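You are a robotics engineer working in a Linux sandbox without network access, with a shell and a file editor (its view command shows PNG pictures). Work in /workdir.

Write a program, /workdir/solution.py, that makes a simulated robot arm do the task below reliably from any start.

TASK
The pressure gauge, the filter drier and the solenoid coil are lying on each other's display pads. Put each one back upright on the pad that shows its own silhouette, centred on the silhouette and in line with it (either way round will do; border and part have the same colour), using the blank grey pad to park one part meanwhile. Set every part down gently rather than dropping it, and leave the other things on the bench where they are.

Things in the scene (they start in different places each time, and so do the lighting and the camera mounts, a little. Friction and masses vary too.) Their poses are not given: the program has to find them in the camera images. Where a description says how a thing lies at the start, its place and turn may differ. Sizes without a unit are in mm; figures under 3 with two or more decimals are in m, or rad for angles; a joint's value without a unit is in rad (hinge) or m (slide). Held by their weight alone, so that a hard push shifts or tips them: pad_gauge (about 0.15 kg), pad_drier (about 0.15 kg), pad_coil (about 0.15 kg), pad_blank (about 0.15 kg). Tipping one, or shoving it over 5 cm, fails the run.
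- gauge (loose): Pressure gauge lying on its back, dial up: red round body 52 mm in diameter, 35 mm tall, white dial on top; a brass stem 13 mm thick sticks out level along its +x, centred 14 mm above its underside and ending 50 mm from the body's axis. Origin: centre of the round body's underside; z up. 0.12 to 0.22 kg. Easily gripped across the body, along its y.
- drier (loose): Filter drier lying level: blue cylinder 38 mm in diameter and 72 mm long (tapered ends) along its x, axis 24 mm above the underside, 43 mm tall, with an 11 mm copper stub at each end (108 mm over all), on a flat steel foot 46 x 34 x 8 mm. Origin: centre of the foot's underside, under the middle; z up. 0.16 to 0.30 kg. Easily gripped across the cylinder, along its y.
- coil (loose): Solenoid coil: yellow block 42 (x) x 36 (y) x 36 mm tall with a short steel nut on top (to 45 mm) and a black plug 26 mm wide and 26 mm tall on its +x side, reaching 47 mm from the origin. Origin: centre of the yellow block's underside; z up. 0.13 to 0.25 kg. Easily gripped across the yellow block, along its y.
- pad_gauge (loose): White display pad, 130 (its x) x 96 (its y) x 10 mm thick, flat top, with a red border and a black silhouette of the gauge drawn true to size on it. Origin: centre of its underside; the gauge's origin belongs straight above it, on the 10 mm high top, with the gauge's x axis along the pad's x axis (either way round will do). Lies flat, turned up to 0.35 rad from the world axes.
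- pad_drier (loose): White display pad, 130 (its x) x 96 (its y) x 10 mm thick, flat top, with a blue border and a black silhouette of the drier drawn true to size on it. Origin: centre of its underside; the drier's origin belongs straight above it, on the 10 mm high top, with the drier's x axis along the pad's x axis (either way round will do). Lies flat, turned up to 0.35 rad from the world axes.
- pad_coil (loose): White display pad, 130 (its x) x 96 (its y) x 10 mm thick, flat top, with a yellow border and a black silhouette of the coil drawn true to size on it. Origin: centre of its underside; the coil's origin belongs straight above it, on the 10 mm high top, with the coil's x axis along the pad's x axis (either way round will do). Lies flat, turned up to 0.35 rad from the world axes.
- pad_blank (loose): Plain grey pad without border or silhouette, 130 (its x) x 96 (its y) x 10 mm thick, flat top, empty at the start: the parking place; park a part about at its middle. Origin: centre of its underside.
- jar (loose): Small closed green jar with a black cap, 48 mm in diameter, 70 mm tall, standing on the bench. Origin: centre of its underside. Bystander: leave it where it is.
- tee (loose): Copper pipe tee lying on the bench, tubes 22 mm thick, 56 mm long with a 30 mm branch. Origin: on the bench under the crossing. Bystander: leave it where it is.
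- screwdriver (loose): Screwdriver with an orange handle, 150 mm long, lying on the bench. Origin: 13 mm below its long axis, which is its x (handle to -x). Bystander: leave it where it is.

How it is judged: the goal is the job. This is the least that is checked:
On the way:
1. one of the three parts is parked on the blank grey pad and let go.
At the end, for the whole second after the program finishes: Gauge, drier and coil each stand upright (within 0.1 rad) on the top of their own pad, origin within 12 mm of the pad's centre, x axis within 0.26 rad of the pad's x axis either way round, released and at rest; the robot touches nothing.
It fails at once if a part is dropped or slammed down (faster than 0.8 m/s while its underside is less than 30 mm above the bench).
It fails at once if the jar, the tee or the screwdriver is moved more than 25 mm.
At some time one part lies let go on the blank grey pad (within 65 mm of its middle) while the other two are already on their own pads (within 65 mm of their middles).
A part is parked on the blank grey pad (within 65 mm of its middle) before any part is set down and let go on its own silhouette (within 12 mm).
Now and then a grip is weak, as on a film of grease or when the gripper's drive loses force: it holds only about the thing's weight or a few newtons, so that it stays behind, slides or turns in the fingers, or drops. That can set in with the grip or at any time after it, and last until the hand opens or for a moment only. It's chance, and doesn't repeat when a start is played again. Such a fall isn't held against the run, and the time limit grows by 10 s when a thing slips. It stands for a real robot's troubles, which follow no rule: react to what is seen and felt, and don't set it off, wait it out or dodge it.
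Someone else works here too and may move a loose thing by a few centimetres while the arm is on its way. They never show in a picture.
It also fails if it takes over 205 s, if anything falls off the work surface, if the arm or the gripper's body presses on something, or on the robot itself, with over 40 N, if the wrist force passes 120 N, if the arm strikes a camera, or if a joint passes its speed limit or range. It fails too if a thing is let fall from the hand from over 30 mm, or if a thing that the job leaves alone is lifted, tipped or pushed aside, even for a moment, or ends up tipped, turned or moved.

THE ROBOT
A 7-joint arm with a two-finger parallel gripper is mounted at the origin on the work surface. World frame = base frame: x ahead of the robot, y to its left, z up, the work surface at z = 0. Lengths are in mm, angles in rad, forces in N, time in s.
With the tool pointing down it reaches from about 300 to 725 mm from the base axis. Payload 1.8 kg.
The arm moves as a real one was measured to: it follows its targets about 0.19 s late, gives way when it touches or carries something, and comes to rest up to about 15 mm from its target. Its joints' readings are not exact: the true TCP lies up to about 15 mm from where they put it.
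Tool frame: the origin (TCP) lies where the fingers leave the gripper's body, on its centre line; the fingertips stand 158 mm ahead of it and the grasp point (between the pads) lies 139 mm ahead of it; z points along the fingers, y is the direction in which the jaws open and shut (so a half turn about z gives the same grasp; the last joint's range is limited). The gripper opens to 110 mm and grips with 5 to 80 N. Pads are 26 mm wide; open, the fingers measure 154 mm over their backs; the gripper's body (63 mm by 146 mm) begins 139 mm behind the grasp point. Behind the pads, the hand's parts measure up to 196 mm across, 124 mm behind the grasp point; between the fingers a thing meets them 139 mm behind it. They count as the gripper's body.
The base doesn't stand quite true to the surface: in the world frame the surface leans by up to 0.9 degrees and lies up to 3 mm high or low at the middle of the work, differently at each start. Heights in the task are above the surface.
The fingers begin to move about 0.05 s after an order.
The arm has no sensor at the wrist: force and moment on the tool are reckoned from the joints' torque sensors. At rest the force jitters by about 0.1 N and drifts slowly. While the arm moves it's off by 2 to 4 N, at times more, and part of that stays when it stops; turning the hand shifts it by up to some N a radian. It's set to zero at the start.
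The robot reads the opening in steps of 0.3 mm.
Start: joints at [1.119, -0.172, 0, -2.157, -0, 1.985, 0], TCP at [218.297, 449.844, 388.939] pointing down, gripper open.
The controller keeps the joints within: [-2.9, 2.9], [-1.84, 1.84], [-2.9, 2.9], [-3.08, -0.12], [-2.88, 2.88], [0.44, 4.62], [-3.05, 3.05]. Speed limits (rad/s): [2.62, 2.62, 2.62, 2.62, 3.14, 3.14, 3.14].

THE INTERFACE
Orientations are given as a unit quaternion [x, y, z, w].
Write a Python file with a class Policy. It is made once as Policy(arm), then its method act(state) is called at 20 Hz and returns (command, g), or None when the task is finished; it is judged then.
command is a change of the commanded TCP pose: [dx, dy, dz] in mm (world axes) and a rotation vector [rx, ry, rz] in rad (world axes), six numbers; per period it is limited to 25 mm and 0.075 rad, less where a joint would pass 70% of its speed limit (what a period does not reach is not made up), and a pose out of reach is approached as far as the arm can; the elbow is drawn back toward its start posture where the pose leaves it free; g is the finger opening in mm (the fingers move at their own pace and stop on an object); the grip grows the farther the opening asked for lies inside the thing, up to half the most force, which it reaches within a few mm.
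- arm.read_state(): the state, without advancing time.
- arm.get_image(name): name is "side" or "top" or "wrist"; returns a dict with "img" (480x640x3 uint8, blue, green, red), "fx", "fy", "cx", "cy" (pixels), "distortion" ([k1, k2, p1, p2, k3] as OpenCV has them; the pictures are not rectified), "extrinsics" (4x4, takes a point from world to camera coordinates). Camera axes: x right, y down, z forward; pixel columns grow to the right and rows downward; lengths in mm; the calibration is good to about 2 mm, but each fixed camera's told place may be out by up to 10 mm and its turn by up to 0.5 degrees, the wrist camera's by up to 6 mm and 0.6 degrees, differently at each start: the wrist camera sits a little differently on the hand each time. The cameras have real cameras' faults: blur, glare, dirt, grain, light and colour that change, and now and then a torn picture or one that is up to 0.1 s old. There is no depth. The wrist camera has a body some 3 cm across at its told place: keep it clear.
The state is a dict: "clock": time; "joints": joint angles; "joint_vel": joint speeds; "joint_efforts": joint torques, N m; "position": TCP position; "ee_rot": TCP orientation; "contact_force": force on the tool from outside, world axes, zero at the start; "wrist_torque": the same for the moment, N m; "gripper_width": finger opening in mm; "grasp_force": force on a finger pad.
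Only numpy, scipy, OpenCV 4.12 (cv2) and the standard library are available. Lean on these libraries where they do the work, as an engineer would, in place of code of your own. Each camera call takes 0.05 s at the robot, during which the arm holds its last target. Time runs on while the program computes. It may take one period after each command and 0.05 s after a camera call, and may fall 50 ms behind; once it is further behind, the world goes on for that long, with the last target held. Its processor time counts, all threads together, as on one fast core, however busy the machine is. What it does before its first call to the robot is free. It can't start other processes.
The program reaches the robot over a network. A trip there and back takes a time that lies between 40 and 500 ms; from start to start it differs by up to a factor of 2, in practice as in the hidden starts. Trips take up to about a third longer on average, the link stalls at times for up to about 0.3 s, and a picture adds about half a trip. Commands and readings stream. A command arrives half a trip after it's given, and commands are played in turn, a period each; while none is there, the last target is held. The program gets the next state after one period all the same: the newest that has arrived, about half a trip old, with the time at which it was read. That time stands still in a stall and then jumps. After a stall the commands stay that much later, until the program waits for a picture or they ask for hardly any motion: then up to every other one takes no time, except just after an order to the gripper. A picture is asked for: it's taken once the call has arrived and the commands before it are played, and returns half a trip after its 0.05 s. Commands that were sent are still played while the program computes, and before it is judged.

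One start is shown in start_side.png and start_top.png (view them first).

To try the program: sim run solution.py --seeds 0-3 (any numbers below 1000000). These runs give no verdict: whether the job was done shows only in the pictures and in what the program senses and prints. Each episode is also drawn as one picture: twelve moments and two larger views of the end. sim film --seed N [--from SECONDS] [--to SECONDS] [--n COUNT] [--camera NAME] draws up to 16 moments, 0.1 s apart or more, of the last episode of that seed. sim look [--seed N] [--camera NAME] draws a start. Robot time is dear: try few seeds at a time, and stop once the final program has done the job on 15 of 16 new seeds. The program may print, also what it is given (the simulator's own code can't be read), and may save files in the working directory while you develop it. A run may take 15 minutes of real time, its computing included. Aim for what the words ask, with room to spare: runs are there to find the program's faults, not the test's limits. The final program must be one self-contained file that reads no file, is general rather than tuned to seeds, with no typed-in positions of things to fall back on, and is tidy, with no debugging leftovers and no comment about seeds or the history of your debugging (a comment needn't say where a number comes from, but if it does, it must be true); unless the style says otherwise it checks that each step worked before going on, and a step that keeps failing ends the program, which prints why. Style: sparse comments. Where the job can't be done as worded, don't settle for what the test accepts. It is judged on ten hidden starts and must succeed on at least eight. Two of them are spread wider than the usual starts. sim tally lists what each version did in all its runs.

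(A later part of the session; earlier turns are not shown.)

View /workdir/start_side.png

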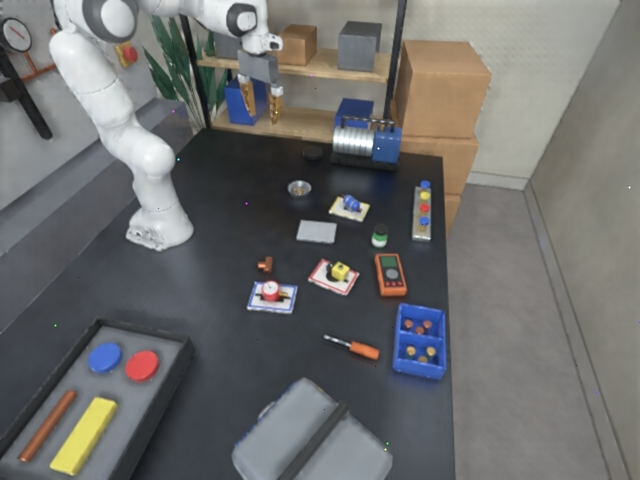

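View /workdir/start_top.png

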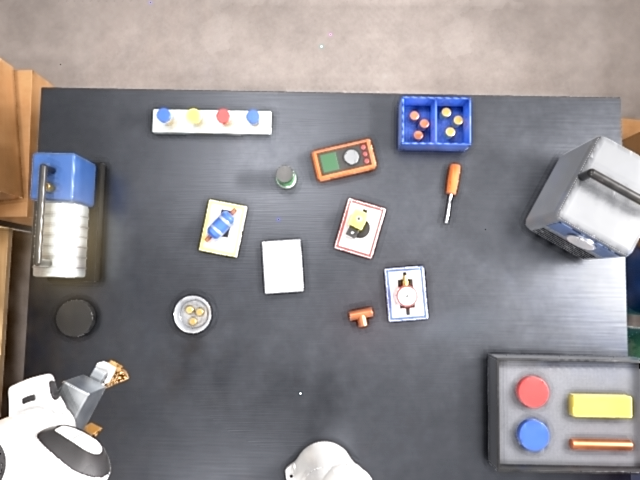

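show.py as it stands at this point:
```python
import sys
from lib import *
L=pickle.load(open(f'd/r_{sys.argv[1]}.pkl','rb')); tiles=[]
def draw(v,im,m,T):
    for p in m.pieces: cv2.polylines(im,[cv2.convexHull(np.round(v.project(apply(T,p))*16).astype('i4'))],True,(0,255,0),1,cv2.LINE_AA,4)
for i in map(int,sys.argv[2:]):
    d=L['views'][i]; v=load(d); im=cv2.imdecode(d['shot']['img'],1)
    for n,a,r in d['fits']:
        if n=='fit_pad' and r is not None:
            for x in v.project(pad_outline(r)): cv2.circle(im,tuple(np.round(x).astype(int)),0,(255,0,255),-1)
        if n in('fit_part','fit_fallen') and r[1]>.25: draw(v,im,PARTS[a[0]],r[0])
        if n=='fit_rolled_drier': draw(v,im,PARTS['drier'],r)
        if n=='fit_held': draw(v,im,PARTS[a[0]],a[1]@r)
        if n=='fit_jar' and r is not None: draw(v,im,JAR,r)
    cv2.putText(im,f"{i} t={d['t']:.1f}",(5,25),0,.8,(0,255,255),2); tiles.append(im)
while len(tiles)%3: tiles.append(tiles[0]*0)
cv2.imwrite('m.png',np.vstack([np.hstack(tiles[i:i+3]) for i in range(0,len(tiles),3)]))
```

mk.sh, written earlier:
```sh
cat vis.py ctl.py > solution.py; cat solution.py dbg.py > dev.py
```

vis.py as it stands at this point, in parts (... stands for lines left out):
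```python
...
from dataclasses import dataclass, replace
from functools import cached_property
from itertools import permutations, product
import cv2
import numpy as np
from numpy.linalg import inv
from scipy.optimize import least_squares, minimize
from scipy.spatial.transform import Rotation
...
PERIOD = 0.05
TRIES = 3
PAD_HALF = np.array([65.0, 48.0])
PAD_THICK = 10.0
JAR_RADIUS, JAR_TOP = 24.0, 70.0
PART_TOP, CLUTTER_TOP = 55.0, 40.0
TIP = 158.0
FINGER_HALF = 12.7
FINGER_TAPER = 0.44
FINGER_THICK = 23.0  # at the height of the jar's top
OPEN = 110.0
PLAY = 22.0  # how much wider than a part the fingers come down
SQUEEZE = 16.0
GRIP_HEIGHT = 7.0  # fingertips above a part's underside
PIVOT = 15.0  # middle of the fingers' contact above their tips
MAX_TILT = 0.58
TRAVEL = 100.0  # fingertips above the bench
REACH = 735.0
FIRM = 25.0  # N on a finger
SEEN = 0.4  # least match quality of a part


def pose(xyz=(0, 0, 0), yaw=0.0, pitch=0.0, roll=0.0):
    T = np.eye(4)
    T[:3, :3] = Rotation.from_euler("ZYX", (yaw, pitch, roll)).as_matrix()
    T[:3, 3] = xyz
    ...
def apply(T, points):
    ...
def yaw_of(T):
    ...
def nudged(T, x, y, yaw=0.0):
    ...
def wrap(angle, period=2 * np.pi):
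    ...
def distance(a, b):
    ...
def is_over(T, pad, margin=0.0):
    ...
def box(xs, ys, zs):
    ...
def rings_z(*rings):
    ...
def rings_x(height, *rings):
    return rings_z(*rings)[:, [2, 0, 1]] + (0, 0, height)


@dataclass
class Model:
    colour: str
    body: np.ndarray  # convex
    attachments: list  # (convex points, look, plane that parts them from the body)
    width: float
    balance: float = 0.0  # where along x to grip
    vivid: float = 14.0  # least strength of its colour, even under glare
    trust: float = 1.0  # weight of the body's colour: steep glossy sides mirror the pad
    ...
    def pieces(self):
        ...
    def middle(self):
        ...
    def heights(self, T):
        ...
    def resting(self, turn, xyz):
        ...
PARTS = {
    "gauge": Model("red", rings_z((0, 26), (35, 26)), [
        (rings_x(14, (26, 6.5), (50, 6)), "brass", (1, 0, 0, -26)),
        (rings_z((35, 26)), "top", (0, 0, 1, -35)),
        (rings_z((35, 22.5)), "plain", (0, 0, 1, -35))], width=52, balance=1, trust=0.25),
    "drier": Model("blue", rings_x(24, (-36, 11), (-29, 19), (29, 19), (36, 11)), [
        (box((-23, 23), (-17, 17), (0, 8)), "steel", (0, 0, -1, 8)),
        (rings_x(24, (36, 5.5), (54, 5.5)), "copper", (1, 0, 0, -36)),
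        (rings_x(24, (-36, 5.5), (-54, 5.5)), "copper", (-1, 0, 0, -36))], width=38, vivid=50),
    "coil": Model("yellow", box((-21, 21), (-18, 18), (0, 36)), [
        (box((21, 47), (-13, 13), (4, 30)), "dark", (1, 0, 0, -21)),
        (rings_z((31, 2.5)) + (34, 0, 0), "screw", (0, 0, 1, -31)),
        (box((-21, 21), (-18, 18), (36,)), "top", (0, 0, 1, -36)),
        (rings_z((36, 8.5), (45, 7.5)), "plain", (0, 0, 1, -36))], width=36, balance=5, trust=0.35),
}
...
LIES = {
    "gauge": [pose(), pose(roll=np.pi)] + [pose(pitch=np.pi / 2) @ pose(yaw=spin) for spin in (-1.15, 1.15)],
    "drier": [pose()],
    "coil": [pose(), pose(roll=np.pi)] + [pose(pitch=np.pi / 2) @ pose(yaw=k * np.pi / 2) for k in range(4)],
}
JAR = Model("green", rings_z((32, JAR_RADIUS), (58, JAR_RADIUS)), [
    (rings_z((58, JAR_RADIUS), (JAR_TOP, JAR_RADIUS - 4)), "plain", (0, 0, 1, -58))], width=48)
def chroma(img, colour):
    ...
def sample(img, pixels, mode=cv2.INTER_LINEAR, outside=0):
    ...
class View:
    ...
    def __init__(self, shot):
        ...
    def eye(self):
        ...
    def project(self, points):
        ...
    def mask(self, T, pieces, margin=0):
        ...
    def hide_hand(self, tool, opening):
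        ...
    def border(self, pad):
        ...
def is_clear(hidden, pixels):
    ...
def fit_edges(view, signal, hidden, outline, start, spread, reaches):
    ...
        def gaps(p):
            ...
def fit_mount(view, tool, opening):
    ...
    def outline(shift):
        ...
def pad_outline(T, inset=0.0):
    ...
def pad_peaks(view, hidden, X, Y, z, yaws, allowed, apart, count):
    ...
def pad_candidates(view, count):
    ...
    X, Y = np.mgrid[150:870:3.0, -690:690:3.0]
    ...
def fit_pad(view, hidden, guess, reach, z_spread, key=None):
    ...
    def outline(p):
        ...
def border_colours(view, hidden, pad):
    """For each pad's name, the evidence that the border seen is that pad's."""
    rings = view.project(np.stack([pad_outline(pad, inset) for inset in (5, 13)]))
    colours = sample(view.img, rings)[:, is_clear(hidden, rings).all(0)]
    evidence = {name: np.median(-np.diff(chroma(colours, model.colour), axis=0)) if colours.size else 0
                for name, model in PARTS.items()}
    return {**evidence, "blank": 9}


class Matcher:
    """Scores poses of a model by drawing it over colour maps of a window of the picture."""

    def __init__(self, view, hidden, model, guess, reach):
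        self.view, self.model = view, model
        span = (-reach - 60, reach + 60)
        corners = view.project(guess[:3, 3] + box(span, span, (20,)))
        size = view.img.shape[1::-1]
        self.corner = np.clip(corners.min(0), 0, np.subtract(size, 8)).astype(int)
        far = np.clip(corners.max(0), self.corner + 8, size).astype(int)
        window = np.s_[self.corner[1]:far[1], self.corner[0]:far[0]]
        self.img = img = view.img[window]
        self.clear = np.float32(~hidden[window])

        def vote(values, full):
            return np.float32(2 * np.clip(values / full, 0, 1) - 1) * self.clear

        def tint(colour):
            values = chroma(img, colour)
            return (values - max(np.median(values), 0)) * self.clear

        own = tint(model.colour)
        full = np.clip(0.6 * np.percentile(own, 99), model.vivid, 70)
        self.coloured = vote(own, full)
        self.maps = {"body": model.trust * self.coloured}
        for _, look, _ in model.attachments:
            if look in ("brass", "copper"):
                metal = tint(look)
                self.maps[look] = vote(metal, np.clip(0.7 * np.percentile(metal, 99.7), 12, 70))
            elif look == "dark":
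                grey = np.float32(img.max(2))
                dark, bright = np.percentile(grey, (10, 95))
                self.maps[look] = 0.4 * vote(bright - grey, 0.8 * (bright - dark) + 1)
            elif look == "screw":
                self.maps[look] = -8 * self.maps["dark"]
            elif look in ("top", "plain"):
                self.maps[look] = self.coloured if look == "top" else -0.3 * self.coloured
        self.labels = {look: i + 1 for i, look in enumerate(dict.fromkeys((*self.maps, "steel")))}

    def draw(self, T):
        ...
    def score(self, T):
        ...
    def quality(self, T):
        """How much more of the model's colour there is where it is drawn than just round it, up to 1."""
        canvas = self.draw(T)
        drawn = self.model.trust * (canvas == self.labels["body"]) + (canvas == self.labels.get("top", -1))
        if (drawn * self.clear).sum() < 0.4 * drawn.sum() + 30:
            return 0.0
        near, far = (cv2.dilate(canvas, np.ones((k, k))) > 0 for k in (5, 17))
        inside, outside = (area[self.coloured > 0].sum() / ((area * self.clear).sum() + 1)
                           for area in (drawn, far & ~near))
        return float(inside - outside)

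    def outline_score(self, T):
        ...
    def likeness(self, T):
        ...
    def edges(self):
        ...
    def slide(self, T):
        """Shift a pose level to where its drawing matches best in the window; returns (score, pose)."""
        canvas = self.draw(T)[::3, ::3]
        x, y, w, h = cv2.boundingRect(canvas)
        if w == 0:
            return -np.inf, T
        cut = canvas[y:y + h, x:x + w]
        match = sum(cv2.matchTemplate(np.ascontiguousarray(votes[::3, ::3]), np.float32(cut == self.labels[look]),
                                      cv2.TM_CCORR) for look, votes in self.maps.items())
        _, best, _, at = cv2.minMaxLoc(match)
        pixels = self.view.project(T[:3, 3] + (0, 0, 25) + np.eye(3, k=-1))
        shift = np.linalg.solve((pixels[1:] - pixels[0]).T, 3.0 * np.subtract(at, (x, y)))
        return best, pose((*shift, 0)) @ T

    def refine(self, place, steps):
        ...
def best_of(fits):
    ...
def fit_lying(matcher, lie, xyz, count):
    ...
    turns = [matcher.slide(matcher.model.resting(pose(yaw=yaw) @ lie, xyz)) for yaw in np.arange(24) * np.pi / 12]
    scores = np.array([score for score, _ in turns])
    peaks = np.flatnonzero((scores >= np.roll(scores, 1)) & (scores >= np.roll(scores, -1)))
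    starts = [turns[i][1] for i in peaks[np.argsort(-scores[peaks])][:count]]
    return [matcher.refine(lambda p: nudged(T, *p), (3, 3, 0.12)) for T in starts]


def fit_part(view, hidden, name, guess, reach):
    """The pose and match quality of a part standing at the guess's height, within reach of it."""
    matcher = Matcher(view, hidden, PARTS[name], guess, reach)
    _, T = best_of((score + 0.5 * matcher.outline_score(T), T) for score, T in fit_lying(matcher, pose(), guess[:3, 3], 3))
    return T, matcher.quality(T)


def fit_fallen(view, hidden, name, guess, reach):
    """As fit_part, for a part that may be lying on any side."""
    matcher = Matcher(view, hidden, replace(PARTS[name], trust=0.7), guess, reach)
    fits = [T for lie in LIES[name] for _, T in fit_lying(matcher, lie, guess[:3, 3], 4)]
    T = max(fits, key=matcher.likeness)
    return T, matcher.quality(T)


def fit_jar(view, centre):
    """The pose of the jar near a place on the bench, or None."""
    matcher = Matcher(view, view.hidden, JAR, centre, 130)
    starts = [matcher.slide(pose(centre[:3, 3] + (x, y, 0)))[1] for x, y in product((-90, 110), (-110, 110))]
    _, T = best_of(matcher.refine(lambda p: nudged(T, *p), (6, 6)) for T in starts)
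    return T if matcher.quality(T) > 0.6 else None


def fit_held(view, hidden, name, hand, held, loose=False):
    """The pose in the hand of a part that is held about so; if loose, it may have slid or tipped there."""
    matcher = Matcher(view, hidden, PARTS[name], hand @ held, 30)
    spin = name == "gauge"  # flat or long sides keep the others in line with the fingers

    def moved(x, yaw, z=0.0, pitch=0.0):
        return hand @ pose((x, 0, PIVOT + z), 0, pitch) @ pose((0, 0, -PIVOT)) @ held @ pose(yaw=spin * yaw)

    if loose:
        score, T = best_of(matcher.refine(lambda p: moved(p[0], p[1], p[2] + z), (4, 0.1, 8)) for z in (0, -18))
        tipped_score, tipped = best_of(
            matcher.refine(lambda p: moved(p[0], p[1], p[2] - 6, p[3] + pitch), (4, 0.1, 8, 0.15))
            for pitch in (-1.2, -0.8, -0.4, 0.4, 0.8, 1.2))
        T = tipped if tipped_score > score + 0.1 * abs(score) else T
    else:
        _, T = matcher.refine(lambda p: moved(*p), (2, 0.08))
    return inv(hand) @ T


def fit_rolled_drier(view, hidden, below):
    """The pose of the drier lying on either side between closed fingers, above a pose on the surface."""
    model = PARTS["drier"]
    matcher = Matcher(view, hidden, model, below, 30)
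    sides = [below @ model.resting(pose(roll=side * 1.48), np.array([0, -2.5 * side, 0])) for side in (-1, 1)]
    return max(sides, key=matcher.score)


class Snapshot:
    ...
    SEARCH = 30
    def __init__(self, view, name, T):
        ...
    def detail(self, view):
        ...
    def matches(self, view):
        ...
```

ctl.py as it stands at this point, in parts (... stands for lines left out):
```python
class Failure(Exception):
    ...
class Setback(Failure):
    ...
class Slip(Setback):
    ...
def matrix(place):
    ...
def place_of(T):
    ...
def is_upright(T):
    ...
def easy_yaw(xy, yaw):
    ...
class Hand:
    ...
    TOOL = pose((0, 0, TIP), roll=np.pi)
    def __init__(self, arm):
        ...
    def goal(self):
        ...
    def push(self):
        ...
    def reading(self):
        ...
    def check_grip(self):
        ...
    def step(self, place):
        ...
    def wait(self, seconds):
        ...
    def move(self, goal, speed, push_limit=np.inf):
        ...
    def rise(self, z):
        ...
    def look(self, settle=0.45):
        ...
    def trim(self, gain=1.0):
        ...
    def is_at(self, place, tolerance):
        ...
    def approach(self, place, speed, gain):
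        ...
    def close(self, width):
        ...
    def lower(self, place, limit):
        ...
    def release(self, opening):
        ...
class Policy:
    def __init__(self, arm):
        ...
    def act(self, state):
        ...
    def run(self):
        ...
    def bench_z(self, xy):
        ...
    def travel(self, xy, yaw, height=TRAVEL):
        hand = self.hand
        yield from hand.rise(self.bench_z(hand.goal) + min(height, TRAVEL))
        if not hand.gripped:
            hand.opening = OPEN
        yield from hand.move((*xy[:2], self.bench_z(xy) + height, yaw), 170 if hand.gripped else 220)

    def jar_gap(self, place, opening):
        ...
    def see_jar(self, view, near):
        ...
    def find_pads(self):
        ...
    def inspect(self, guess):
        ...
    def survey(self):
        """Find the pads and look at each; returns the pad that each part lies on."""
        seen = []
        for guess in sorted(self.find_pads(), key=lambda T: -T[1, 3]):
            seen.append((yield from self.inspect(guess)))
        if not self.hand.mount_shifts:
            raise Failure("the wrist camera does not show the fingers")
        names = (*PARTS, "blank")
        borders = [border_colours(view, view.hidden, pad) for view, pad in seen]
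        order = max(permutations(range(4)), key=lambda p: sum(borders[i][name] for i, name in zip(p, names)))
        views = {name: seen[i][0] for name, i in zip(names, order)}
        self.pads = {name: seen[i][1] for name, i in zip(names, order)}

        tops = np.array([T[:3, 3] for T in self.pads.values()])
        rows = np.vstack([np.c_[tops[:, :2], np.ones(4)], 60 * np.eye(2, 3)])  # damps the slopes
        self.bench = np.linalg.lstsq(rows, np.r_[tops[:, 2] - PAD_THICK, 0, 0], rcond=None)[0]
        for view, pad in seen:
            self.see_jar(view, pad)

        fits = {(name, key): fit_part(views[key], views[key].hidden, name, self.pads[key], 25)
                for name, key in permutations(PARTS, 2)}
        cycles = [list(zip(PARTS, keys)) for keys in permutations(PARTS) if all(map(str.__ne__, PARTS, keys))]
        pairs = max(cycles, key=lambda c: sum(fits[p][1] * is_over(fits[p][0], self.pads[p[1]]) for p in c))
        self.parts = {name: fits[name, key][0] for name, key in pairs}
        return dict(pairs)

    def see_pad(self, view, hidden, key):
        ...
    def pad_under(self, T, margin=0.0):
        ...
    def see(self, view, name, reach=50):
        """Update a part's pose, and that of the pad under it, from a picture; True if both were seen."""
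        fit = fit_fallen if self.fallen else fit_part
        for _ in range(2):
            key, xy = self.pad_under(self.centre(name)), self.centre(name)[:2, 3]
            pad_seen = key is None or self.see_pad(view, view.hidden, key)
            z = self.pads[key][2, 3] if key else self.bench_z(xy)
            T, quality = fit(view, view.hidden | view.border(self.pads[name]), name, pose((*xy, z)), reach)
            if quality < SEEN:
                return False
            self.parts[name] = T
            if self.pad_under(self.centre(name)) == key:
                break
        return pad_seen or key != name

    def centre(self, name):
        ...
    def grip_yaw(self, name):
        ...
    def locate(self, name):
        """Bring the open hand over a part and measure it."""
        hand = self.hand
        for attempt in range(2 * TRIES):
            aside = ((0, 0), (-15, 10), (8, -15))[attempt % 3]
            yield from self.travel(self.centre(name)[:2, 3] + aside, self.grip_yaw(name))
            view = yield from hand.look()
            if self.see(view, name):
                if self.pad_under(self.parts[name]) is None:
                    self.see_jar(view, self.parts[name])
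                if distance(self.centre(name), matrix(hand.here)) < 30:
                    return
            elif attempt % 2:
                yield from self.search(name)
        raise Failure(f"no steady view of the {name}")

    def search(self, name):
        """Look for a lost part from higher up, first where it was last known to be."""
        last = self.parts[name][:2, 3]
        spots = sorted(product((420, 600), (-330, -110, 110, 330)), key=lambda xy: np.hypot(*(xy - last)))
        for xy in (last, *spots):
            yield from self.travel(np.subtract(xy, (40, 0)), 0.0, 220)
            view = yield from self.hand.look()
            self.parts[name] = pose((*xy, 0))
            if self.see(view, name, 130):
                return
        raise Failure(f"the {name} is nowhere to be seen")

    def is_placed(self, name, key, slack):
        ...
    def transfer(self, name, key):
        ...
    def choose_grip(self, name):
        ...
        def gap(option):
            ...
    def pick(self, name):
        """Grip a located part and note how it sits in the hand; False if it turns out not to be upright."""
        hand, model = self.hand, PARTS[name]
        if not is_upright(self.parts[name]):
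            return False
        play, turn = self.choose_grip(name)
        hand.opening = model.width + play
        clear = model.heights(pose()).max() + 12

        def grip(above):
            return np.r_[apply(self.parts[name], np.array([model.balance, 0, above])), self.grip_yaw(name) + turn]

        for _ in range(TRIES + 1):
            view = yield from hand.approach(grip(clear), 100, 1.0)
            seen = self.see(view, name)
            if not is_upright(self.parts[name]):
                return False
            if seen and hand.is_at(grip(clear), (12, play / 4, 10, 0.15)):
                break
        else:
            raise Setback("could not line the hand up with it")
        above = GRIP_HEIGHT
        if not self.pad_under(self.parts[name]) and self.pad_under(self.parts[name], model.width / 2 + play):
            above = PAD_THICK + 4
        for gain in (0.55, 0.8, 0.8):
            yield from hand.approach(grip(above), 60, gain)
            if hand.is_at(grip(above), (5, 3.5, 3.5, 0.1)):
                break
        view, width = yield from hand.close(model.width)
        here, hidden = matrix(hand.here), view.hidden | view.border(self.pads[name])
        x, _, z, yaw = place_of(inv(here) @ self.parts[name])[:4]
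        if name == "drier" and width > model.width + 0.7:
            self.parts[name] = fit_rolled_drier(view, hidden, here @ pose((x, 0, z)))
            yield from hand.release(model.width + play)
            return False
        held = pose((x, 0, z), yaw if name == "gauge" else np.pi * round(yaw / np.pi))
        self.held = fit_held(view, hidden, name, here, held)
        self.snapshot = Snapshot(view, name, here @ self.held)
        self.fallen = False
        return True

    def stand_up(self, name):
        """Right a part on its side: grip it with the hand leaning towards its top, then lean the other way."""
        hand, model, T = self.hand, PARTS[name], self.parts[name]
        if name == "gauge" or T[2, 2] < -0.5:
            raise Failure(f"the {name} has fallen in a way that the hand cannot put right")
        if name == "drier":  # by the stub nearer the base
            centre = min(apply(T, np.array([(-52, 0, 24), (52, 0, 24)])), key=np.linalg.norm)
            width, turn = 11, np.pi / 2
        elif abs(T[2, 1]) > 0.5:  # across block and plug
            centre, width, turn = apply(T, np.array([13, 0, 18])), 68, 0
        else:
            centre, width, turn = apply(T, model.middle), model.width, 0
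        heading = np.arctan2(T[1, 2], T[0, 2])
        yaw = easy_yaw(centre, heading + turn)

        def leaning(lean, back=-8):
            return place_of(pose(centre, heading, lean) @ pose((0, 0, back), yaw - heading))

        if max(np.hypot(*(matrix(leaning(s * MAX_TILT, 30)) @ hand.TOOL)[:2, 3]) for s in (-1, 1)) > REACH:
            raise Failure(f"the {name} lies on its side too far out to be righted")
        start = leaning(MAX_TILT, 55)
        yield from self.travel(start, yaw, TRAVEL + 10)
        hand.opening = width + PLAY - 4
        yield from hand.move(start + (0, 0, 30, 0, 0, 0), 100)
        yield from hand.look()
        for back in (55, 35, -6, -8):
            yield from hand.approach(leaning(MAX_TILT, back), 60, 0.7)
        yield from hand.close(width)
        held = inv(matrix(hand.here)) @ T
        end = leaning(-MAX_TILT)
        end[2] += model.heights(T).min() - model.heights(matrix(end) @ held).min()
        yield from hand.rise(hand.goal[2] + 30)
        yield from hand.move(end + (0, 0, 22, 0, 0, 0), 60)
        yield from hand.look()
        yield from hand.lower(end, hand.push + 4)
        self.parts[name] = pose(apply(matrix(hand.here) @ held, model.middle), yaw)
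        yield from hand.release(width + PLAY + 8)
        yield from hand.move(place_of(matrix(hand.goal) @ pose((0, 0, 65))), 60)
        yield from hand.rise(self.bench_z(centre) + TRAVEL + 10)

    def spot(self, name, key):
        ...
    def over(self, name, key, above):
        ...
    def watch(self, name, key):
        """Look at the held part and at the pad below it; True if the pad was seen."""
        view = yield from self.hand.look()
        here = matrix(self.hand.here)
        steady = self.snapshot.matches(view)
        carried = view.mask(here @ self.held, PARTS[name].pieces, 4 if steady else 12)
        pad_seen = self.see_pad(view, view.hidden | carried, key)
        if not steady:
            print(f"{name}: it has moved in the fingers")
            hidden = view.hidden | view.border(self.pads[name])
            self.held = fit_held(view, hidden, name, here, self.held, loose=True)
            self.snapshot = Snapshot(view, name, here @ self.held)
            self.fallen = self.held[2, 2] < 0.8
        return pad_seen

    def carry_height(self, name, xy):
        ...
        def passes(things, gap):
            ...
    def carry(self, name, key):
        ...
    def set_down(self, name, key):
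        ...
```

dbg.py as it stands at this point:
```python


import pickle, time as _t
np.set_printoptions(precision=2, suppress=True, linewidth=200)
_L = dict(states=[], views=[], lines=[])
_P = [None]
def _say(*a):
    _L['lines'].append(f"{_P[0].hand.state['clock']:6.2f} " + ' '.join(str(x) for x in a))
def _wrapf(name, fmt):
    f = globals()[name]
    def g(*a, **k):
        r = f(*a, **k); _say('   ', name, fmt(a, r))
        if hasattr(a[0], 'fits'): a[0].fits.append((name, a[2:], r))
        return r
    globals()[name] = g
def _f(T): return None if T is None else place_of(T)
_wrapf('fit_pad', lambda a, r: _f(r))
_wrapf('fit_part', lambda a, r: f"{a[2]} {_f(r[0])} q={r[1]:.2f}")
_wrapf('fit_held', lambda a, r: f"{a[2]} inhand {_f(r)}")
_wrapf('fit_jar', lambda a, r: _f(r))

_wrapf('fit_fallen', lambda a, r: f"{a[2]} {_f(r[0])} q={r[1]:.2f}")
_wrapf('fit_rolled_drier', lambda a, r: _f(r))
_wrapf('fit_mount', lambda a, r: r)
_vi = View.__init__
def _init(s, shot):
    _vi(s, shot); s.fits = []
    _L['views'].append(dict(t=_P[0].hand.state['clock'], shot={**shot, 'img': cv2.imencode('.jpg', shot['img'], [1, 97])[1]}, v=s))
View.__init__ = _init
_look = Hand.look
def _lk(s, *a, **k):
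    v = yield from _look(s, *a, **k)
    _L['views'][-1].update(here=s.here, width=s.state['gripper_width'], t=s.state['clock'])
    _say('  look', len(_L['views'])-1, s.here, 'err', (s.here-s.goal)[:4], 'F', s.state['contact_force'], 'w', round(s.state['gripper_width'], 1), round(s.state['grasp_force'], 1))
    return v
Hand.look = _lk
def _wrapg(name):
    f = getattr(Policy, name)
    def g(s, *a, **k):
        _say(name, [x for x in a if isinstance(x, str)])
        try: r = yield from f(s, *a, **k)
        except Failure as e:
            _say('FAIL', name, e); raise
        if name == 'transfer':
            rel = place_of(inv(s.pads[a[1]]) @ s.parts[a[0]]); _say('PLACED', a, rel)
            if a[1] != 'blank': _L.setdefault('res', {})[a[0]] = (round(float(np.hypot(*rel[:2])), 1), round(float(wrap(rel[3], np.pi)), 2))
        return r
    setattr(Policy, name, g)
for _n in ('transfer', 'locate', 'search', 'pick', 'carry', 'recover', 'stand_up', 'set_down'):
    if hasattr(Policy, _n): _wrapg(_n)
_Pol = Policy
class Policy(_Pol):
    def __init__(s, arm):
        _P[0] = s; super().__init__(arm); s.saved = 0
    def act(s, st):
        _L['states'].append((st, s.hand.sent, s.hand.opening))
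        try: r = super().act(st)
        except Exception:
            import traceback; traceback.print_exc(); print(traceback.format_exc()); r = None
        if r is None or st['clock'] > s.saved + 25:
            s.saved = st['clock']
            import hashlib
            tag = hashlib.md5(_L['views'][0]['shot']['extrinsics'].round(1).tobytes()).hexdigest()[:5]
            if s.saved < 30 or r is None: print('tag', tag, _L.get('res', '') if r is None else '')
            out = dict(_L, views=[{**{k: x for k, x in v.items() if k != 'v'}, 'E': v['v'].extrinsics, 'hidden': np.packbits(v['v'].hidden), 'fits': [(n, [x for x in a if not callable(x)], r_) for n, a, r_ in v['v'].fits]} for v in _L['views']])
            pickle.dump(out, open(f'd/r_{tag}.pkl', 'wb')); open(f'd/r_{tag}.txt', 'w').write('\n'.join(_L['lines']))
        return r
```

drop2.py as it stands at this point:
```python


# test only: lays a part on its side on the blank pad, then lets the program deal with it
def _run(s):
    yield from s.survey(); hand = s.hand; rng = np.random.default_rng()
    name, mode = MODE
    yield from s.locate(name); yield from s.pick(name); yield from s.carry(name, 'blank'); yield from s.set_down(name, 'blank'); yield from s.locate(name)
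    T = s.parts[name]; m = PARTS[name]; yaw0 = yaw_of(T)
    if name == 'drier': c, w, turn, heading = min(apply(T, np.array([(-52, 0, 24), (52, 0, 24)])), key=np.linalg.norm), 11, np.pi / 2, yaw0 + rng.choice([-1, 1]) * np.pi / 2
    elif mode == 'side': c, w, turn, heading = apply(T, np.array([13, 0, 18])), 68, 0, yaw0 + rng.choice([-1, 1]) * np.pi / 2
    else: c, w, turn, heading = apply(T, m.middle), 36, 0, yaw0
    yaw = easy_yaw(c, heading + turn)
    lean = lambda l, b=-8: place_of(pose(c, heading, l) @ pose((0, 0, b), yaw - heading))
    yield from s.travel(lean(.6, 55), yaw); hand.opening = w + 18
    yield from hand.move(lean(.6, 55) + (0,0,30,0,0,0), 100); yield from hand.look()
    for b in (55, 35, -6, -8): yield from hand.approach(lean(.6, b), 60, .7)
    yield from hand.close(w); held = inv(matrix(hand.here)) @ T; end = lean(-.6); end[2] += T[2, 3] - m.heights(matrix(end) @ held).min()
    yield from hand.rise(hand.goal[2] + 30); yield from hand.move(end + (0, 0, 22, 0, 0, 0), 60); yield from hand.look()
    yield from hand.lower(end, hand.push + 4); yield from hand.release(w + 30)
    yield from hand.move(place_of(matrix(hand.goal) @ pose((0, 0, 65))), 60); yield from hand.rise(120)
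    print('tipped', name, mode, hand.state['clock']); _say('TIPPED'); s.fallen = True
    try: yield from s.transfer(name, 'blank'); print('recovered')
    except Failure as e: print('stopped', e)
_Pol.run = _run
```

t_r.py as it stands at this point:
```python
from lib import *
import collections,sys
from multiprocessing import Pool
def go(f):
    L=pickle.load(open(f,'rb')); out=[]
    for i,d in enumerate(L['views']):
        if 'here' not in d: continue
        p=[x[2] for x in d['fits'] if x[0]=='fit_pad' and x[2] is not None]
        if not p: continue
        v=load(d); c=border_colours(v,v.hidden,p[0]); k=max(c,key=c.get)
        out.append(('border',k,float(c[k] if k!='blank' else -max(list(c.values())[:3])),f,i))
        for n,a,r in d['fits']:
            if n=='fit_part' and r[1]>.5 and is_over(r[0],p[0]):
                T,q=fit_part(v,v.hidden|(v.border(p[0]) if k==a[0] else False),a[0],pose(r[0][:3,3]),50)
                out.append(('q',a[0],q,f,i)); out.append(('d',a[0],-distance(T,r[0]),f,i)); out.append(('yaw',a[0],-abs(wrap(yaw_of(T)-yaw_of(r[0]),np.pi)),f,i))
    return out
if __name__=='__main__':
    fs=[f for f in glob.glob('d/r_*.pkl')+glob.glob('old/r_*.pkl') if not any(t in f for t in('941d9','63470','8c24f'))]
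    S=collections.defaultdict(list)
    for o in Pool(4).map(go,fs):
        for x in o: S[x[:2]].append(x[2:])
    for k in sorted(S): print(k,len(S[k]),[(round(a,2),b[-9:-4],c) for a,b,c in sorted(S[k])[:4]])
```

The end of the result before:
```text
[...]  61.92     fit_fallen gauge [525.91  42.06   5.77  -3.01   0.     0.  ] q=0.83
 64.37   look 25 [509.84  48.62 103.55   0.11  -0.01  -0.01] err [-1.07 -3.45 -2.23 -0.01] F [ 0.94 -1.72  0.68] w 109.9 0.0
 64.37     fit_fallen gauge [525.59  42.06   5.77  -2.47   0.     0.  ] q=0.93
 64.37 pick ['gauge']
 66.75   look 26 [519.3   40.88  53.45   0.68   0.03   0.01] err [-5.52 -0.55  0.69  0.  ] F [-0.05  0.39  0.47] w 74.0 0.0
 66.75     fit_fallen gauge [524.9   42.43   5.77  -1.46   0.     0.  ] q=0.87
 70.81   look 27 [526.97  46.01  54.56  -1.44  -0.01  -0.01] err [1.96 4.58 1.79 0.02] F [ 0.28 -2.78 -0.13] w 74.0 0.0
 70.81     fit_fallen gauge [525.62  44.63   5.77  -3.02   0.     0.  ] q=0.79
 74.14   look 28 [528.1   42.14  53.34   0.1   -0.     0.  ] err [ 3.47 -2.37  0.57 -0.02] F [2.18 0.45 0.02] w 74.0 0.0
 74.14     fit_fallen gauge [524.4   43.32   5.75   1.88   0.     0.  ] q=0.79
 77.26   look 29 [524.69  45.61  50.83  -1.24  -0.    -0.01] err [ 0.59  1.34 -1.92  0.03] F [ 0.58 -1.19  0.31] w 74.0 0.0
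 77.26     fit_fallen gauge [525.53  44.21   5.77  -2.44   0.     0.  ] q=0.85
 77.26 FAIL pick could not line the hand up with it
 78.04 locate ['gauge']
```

```bash
cd /workdir; python3 show.py d4646 5 10 29; cp m.png a.png; python3 show.py d613e 24 25 27; cp m.png b.png; grep -B2 "fit_fallen" d/r_bf832.txt | grep look | cut -c1-20; python3 show.py bf832 9 20 $(grep -B3 "fit_fallen gauge" d/r_bf832.txt | grep look | tail -1 | awk '{print $3}'); python3 -c "
import cv2,numpy as np
cv2.imwrite('m.png',np.vstack([cv2.imread(f) for f in ('a.png','b.png','m.png')]))"
```

View /workdir/m.png

```text
 21.97   look 9 [601
 45.16   look 18 [62
 70.74   look 28 [60
 74.55   look 29 [59
 76.27   look 30 [60
102.10   look 43 [59
104.45   look 44 [60
```

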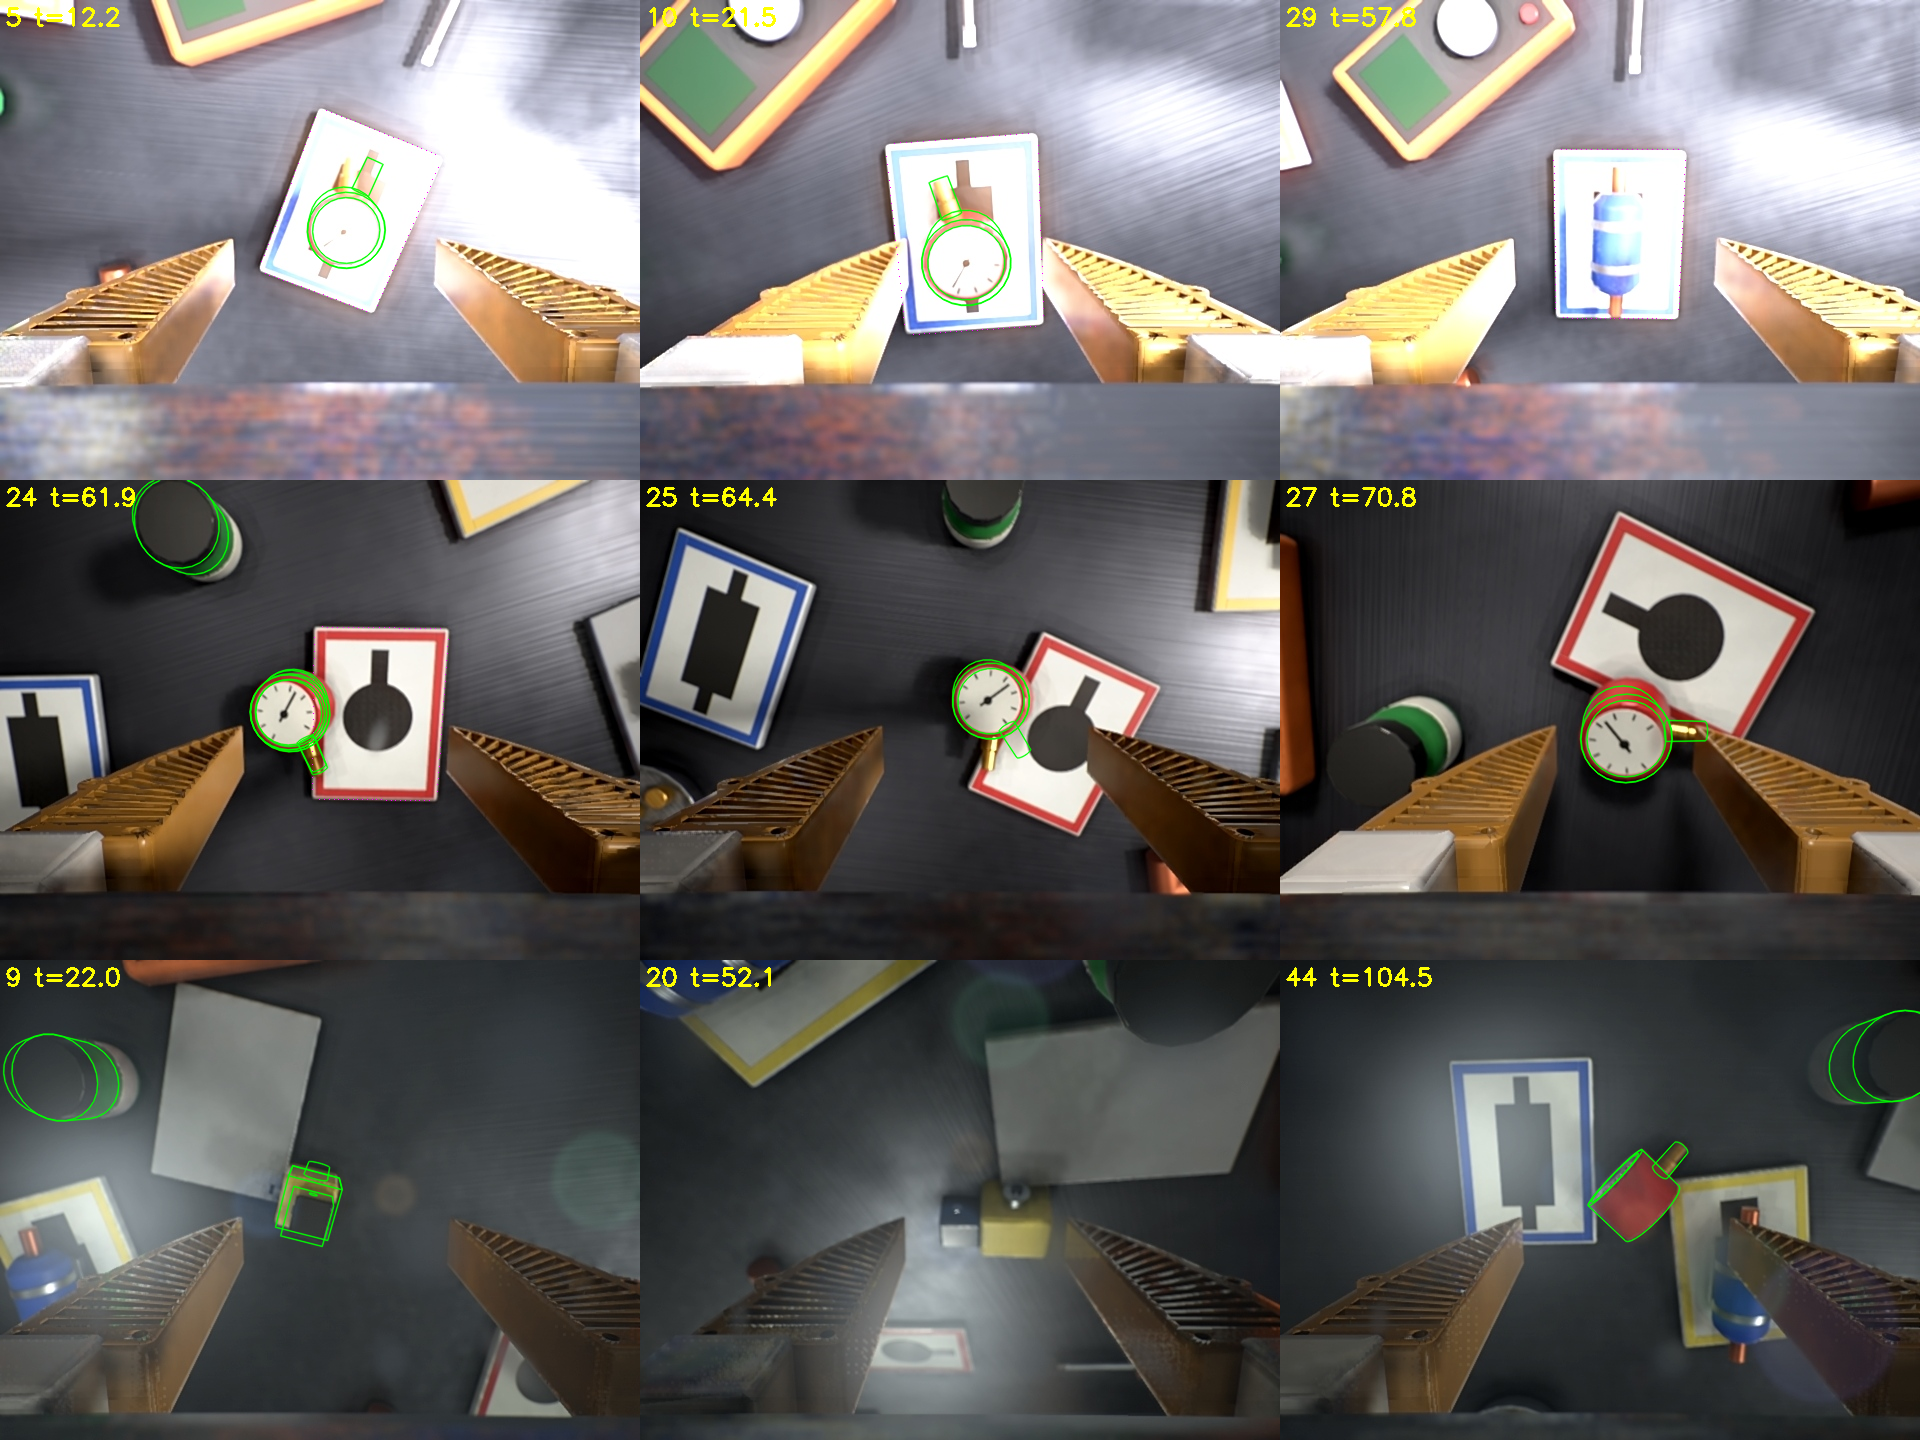

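```bash
cd /workdir; python3 - <<'E'
s=open('vis.py').read()
s=s.replace('''    """Scores poses of a model by drawing it over colour maps of a window of the picture."""

    def __init__(self, view, hidden, model, guess, reach):''','''    """Scores poses of a model by drawing it over colour maps of a window of the picture.

    The model's own colour is not counted on the border of its home pad, which has that colour too.
    """

    def __init__(self, view, model, home, guess, reach):''')
s=s.replace('''        self.clear = np.float32(~hidden[window])
''','''        self.clear = np.float32(~view.hidden[window])
        self.counted = self.clear if home is None else self.clear * ~view.border(home)[window]
''')
s=s.replace('''        own = tint(model.colour)
''','''        own = cv2.morphologyEx(tint(model.colour) * self.counted, cv2.MORPH_CLOSE, np.ones((model.bands,) * 2))
''').replace("self.coloured = vote(own, full)","self.coloured = vote(own, full) * self.counted")
s=s.replace("(drawn * self.clear)","(drawn * self.counted)").replace("(area * self.clear)","(area * self.counted)")
s=s.replace("    trust: float = 1.0","    bands: int = 1  # pixels across bare bands that interrupt its colour\n    trust: float = 1.0").replace("vivid=50)","vivid=50, bands=15)")
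s=s.replace('''        match = sum(cv2.matchTemplate(np.ascontiguousarray(votes[::3, ::3]), np.float32(cut == self.labels[look]),
                                      cv2.TM_CCORR) for look, votes in self.maps.items())
''','''        layers = [(votes, cut == self.labels[look]) for look, votes in self.maps.items()]
        layers.append((0.2 * (self.clear - 1), cut > 0))  # so that it does not hide behind the hand
        match = sum(cv2.matchTemplate(np.ascontiguousarray(votes[::3, ::3]), np.float32(shape), cv2.TM_CCORR)
                    for votes, shape in layers)
''')
s=s.replace("def fit_part(view, hidden, name, guess, reach):","def fit_part(view, name, home, guess, reach):").replace("Matcher(view, hidden, PARTS[name], guess, reach)","Matcher(view, PARTS[name], home, guess, reach)")
s=s.replace("def fit_fallen(view, hidden, name, guess, reach):","def fit_fallen(view, name, home, guess, reach):").replace("Matcher(view, hidden, replace(PARTS[name], trust=0.7), guess","Matcher(view, replace(PARTS[name], trust=0.7), home, guess")
s=s.replace("Matcher(view, view.hidden, JAR, centre","Matcher(view, JAR, None, centre")
s=s.replace("def fit_held(view, hidden, name, hand","def fit_held(view, name, home, hand").replace("Matcher(view, hidden, PARTS[name], hand @ held","Matcher(view, PARTS[name], home, hand @ held")
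s=s.replace("def fit_rolled_drier(view, hidden, below)","def fit_rolled_drier(view, home, below)").replace("Matcher(view, hidden, model, below","Matcher(view, model, home, below")
s=s.replace('''    _, T = best_of((score + 0.5 * matcher.outline_score(T), T) for score, T in fit_lying(matcher, pose(), guess[:3, 3], 3))
''','''    fits = fit_lying(matcher, pose(), guess[:3, 3], 3)
    _, T = best_of((score + 0.5 * matcher.outline_score(T), T) for score, T in fits)
''')
s=s.replace("SEEN = 0.4  # least match quality of a part","SEEN, EXPECTED = 0.45, 0.25  # least match quality of a part: anywhere, and where it is known to be")
open('vis.py','w').write(s)

s=open('ctl.py').read()
s=s.replace("fit_part(views[key], views[key].hidden, name, self.pads[key], 25)","fit_part(views[key], name, self.pads[name], self.pads[key], 25)")
s=s.replace('''fit(view, view.hidden | view.border(self.pads[name]), name, pose((*xy, z)), reach)
            if quality < SEEN:''','''fit(view, name, self.pads[name], pose((*xy, z)), reach)
            expected = not self.fallen and distance(T, self.parts[name]) < 15
            if quality < (EXPECTED if expected else SEEN):''')
s=s.replace("here, hidden = matrix(hand.here), view.hidden | view.border(self.pads[name])","here = matrix(hand.here)")
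s=s.replace("fit_rolled_drier(view, hidden,","fit_rolled_drier(view, self.pads[name],").replace("fit_held(view, hidden, name,","fit_held(view, name, self.pads[name],").replace("            hidden = view.hidden | view.border(self.pads[name])\n","")
s=s.replace('''            aside = ((0, 0), (-15, 10), (8, -15))[attempt % 3]
            yield from self.travel(self.centre(name)[:2, 3] + aside, self.grip_yaw(name))
''','''            turn = misses and 0.6 * (-1) ** misses  # another viewpoint, in case of glare
            yield from self.travel(self.centre(name)[:2, 3], self.grip_yaw(name) + turn)
''').replace('''        hand = self.hand
        for attempt in range(2 * TRIES):
            turn =''','''        hand, misses = self.hand, 0
        for _ in range(2 * TRIES):
            turn =''').replace('''            elif attempt % 2:
                yield from self.search(name)
''','''            else:
                misses += 1
                if self.fallen or misses > 2:
                    yield from self.search(name)
''')
s=s.replace('''        last = self.parts[name][:2, 3]
''','''        last, self.fallen = self.parts[name][:2, 3], True
''')
a=s.index("    def stand_up"); b=s.index("        def leaning")
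s=s[:a]+'''    def stand_up(self, name):
        """Give a tipped part a quarter turn towards upright: grip it leaning one way, set it down leaning the other."""
        hand, model, T = self.hand, PARTS[name], self.parts[name]
        centre, width, turn, leans = apply(T, model.middle), model.width, 0, (MAX_TILT, -MAX_TILT)
        heading = np.arctan2(T[1, 2], T[0, 2])  # towards the side that is to rise
        if T[2, 2] < -0.5:
            heading = yaw_of(T) + 0.6 * (name == "gauge")
        elif name == "gauge":  # across dial and back; it topples the rest of the way
            centre, width, turn, leans = centre + (0, 0, 5), 35, np.pi / 2, (0, -0.72)
        elif name == "drier":  # by the stub nearer the base
            centre = min(apply(T, np.array([(-52, 0, 24), (52, 0, 24)])), key=np.linalg.norm)
            width, turn = 11, np.pi / 2
        elif abs(T[2, 1]) > 0.5:  # across block and plug
            centre, width = apply(T, np.array([13, 0, 18])), 68
        yaw = easy_yaw(centre, heading + turn)

'''+s[b:]
s=s.replace("leaning(s * MAX_TILT, 30)) @ hand.TOOL)[:2, 3]) for s in (-1, 1))","leaning(lean, 30)) @ hand.TOOL)[:2, 3]) for lean in leans)").replace("lies on its side too far out","has tipped over too far out")
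s=s.replace("leaning(MAX_TILT, 55)","leaning(leans[0], 55)").replace("leaning(MAX_TILT, back)","leaning(leans[0], back)").replace("end = leaning(-MAX_TILT)","end = leaning(leans[1])").replace("for back in (55, 35, -6, -8):","for back in (40, -6, -8):")
open('ctl.py','w').write(s)
s=open('dbg.py').read().replace("{a[2]}","{a[1]}").replace("(name, a[2:], r)","(name, (a[1], *a[3:]) if name != 'fit_pad' else a[2:], r)").replace("import pickle, time as _t","import pickle, warnings; warnings.simplefilter('ignore')"); open('dbg.py','w').write(s)
s=open('drop2.py').read()
s=s.replace("    else: c, w, turn, heading = apply(T, m.middle), 36, 0, yaw0","    else: c, w, turn, heading = apply(T, m.middle), m.width, 0, yaw0 + .6 * (name == 'gauge')"); open('drop2.py','w').write(s)
for f in ('t_r.py',):
    s=open(f).read().replace("fit_part(v,v.hidden|(v.border(p[0]) if k==a[0] else False),a[0],","fit_part(v,a[0],p[0] if k==a[0] else None,").replace("r[1]>.5","r[1]>.62"); open(f,'w').write(s)
E
sh mk.sh; OMP_NUM_THREADS=1 python3 t_r.py | grep -v border; (cat devtip.py; echo "MODE=('gauge','rim')") > devtip_g.py; sim run devtip_g.py --seeds 25,12 > o1.txt & sim run dev.py --seeds 24 > o2.txt;  wait; cat o1.txt o2.txt | grep -v drawn
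```

```text
('d', 'coil') 118 [(np.float64(-1.2), 'cef9b', 4), (np.float64(-0.9), 'e98d7', 53), (np.float64(-0.88), 'a29ab', 18), (np.float64(-0.81), 'cef9b', 6)]
('d', 'drier') 119 [(np.float64(-0.71), '7f361', 62), (np.float64(-0.69), '7f361', 33), (np.float64(-0.67), '6b1fe', 44), (np.float64(-0.61), '6baea', 27)]
('d', 'gauge') 100 [(np.float64(-1.17), 'e3854', 3), (np.float64(-1.17), 'e3854', 48), (np.float64(-0.99), '6b1fe', 3), (np.float64(-0.91), 'e98d7', 52)]
('q', 'coil') 118 [(0.65, 'd613e', 1), (0.71, 'd4646', 7), (0.74, 'd4646', 6), (0.88, 'e98d7', 29)]
('q', 'drier') 119 [(0.86, 'd4646', 13), (0.87, 'dca02', 2), (0.87, 'dca02', 5), (0.87, '7f361', 62)]
('q', 'gauge') 100 [(0.52, 'e3854', 3), (0.54, 'e3854', 48), (0.59, 'd4646', 8), (0.63, 'bf832', 1)]
('yaw', 'coil') 118 [(np.float64(-0.06), 'cef9b', 4), (np.float64(-0.05), 'd4646', 6), (np.float64(-0.05), 'b221a', 2), (np.float64(-0.05), 'e98d7', 29)]
('yaw', 'drier') 119 [(np.float64(-0.03), 'dca02', 6), (np.float64(-0.02), 'e3854', 25), (np.float64(-0.02), '6b1fe', 24), (np.float64(-0.02), 'a29ab', 6)]
('yaw', 'gauge') 100 [(np.float64(-0.66), 'd613e', 20), (np.float64(-0.58), 'd613e', 19), (np.float64(-0.06), 'bf832', 1), (np.float64(-0.05), 'bf832', 1)]
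seed 25: ran (149.42 s, 6.01 s of it while the program computed)
  peaks (forces smoothed over 0.04 s; joint_speed as a share of its limit): {'wrist_N': 8.17, 'joint_speed': 0.43}
  printed:
    tag dca02 
    tipped gauge rim 52.7583
    gauge: it is not upright
    gauge: it is not upright
    gauge: it is not upright
    recovered
    tag dca02 
seed 12: ran (94.36 s, 4.3 s of it while the program computed)
  peaks (forces smoothed over 0.04 s; joint_speed as a share of its limit): {'wrist_N': 18.59, 'joint_speed': 0.49}
  printed:
    tag 37ecd 
    tipped gauge rim 51.675
    gauge: it is not upright
    recovered
    tag 37ecd 
2 run
seed 24: ran (104.58 s, 5.88 s of it while the program computed)
  peaks (forces smoothed over 0.04 s; joint_speed as a share of its limit): {'wrist_N': 5.53, 'joint_speed': 0.32}; upsets: ['pad_blank was moved 35 mm at 2.9 s']
  printed:
    tag d4646 
    drier: it slipped out of the fingers
    done: every part stands on its own pad
    tag d4646 {'drier': (3.8, 0.04), 'coil': (3.3, 0.02), 'gauge': (0.2, 0.0)}
1 run
```

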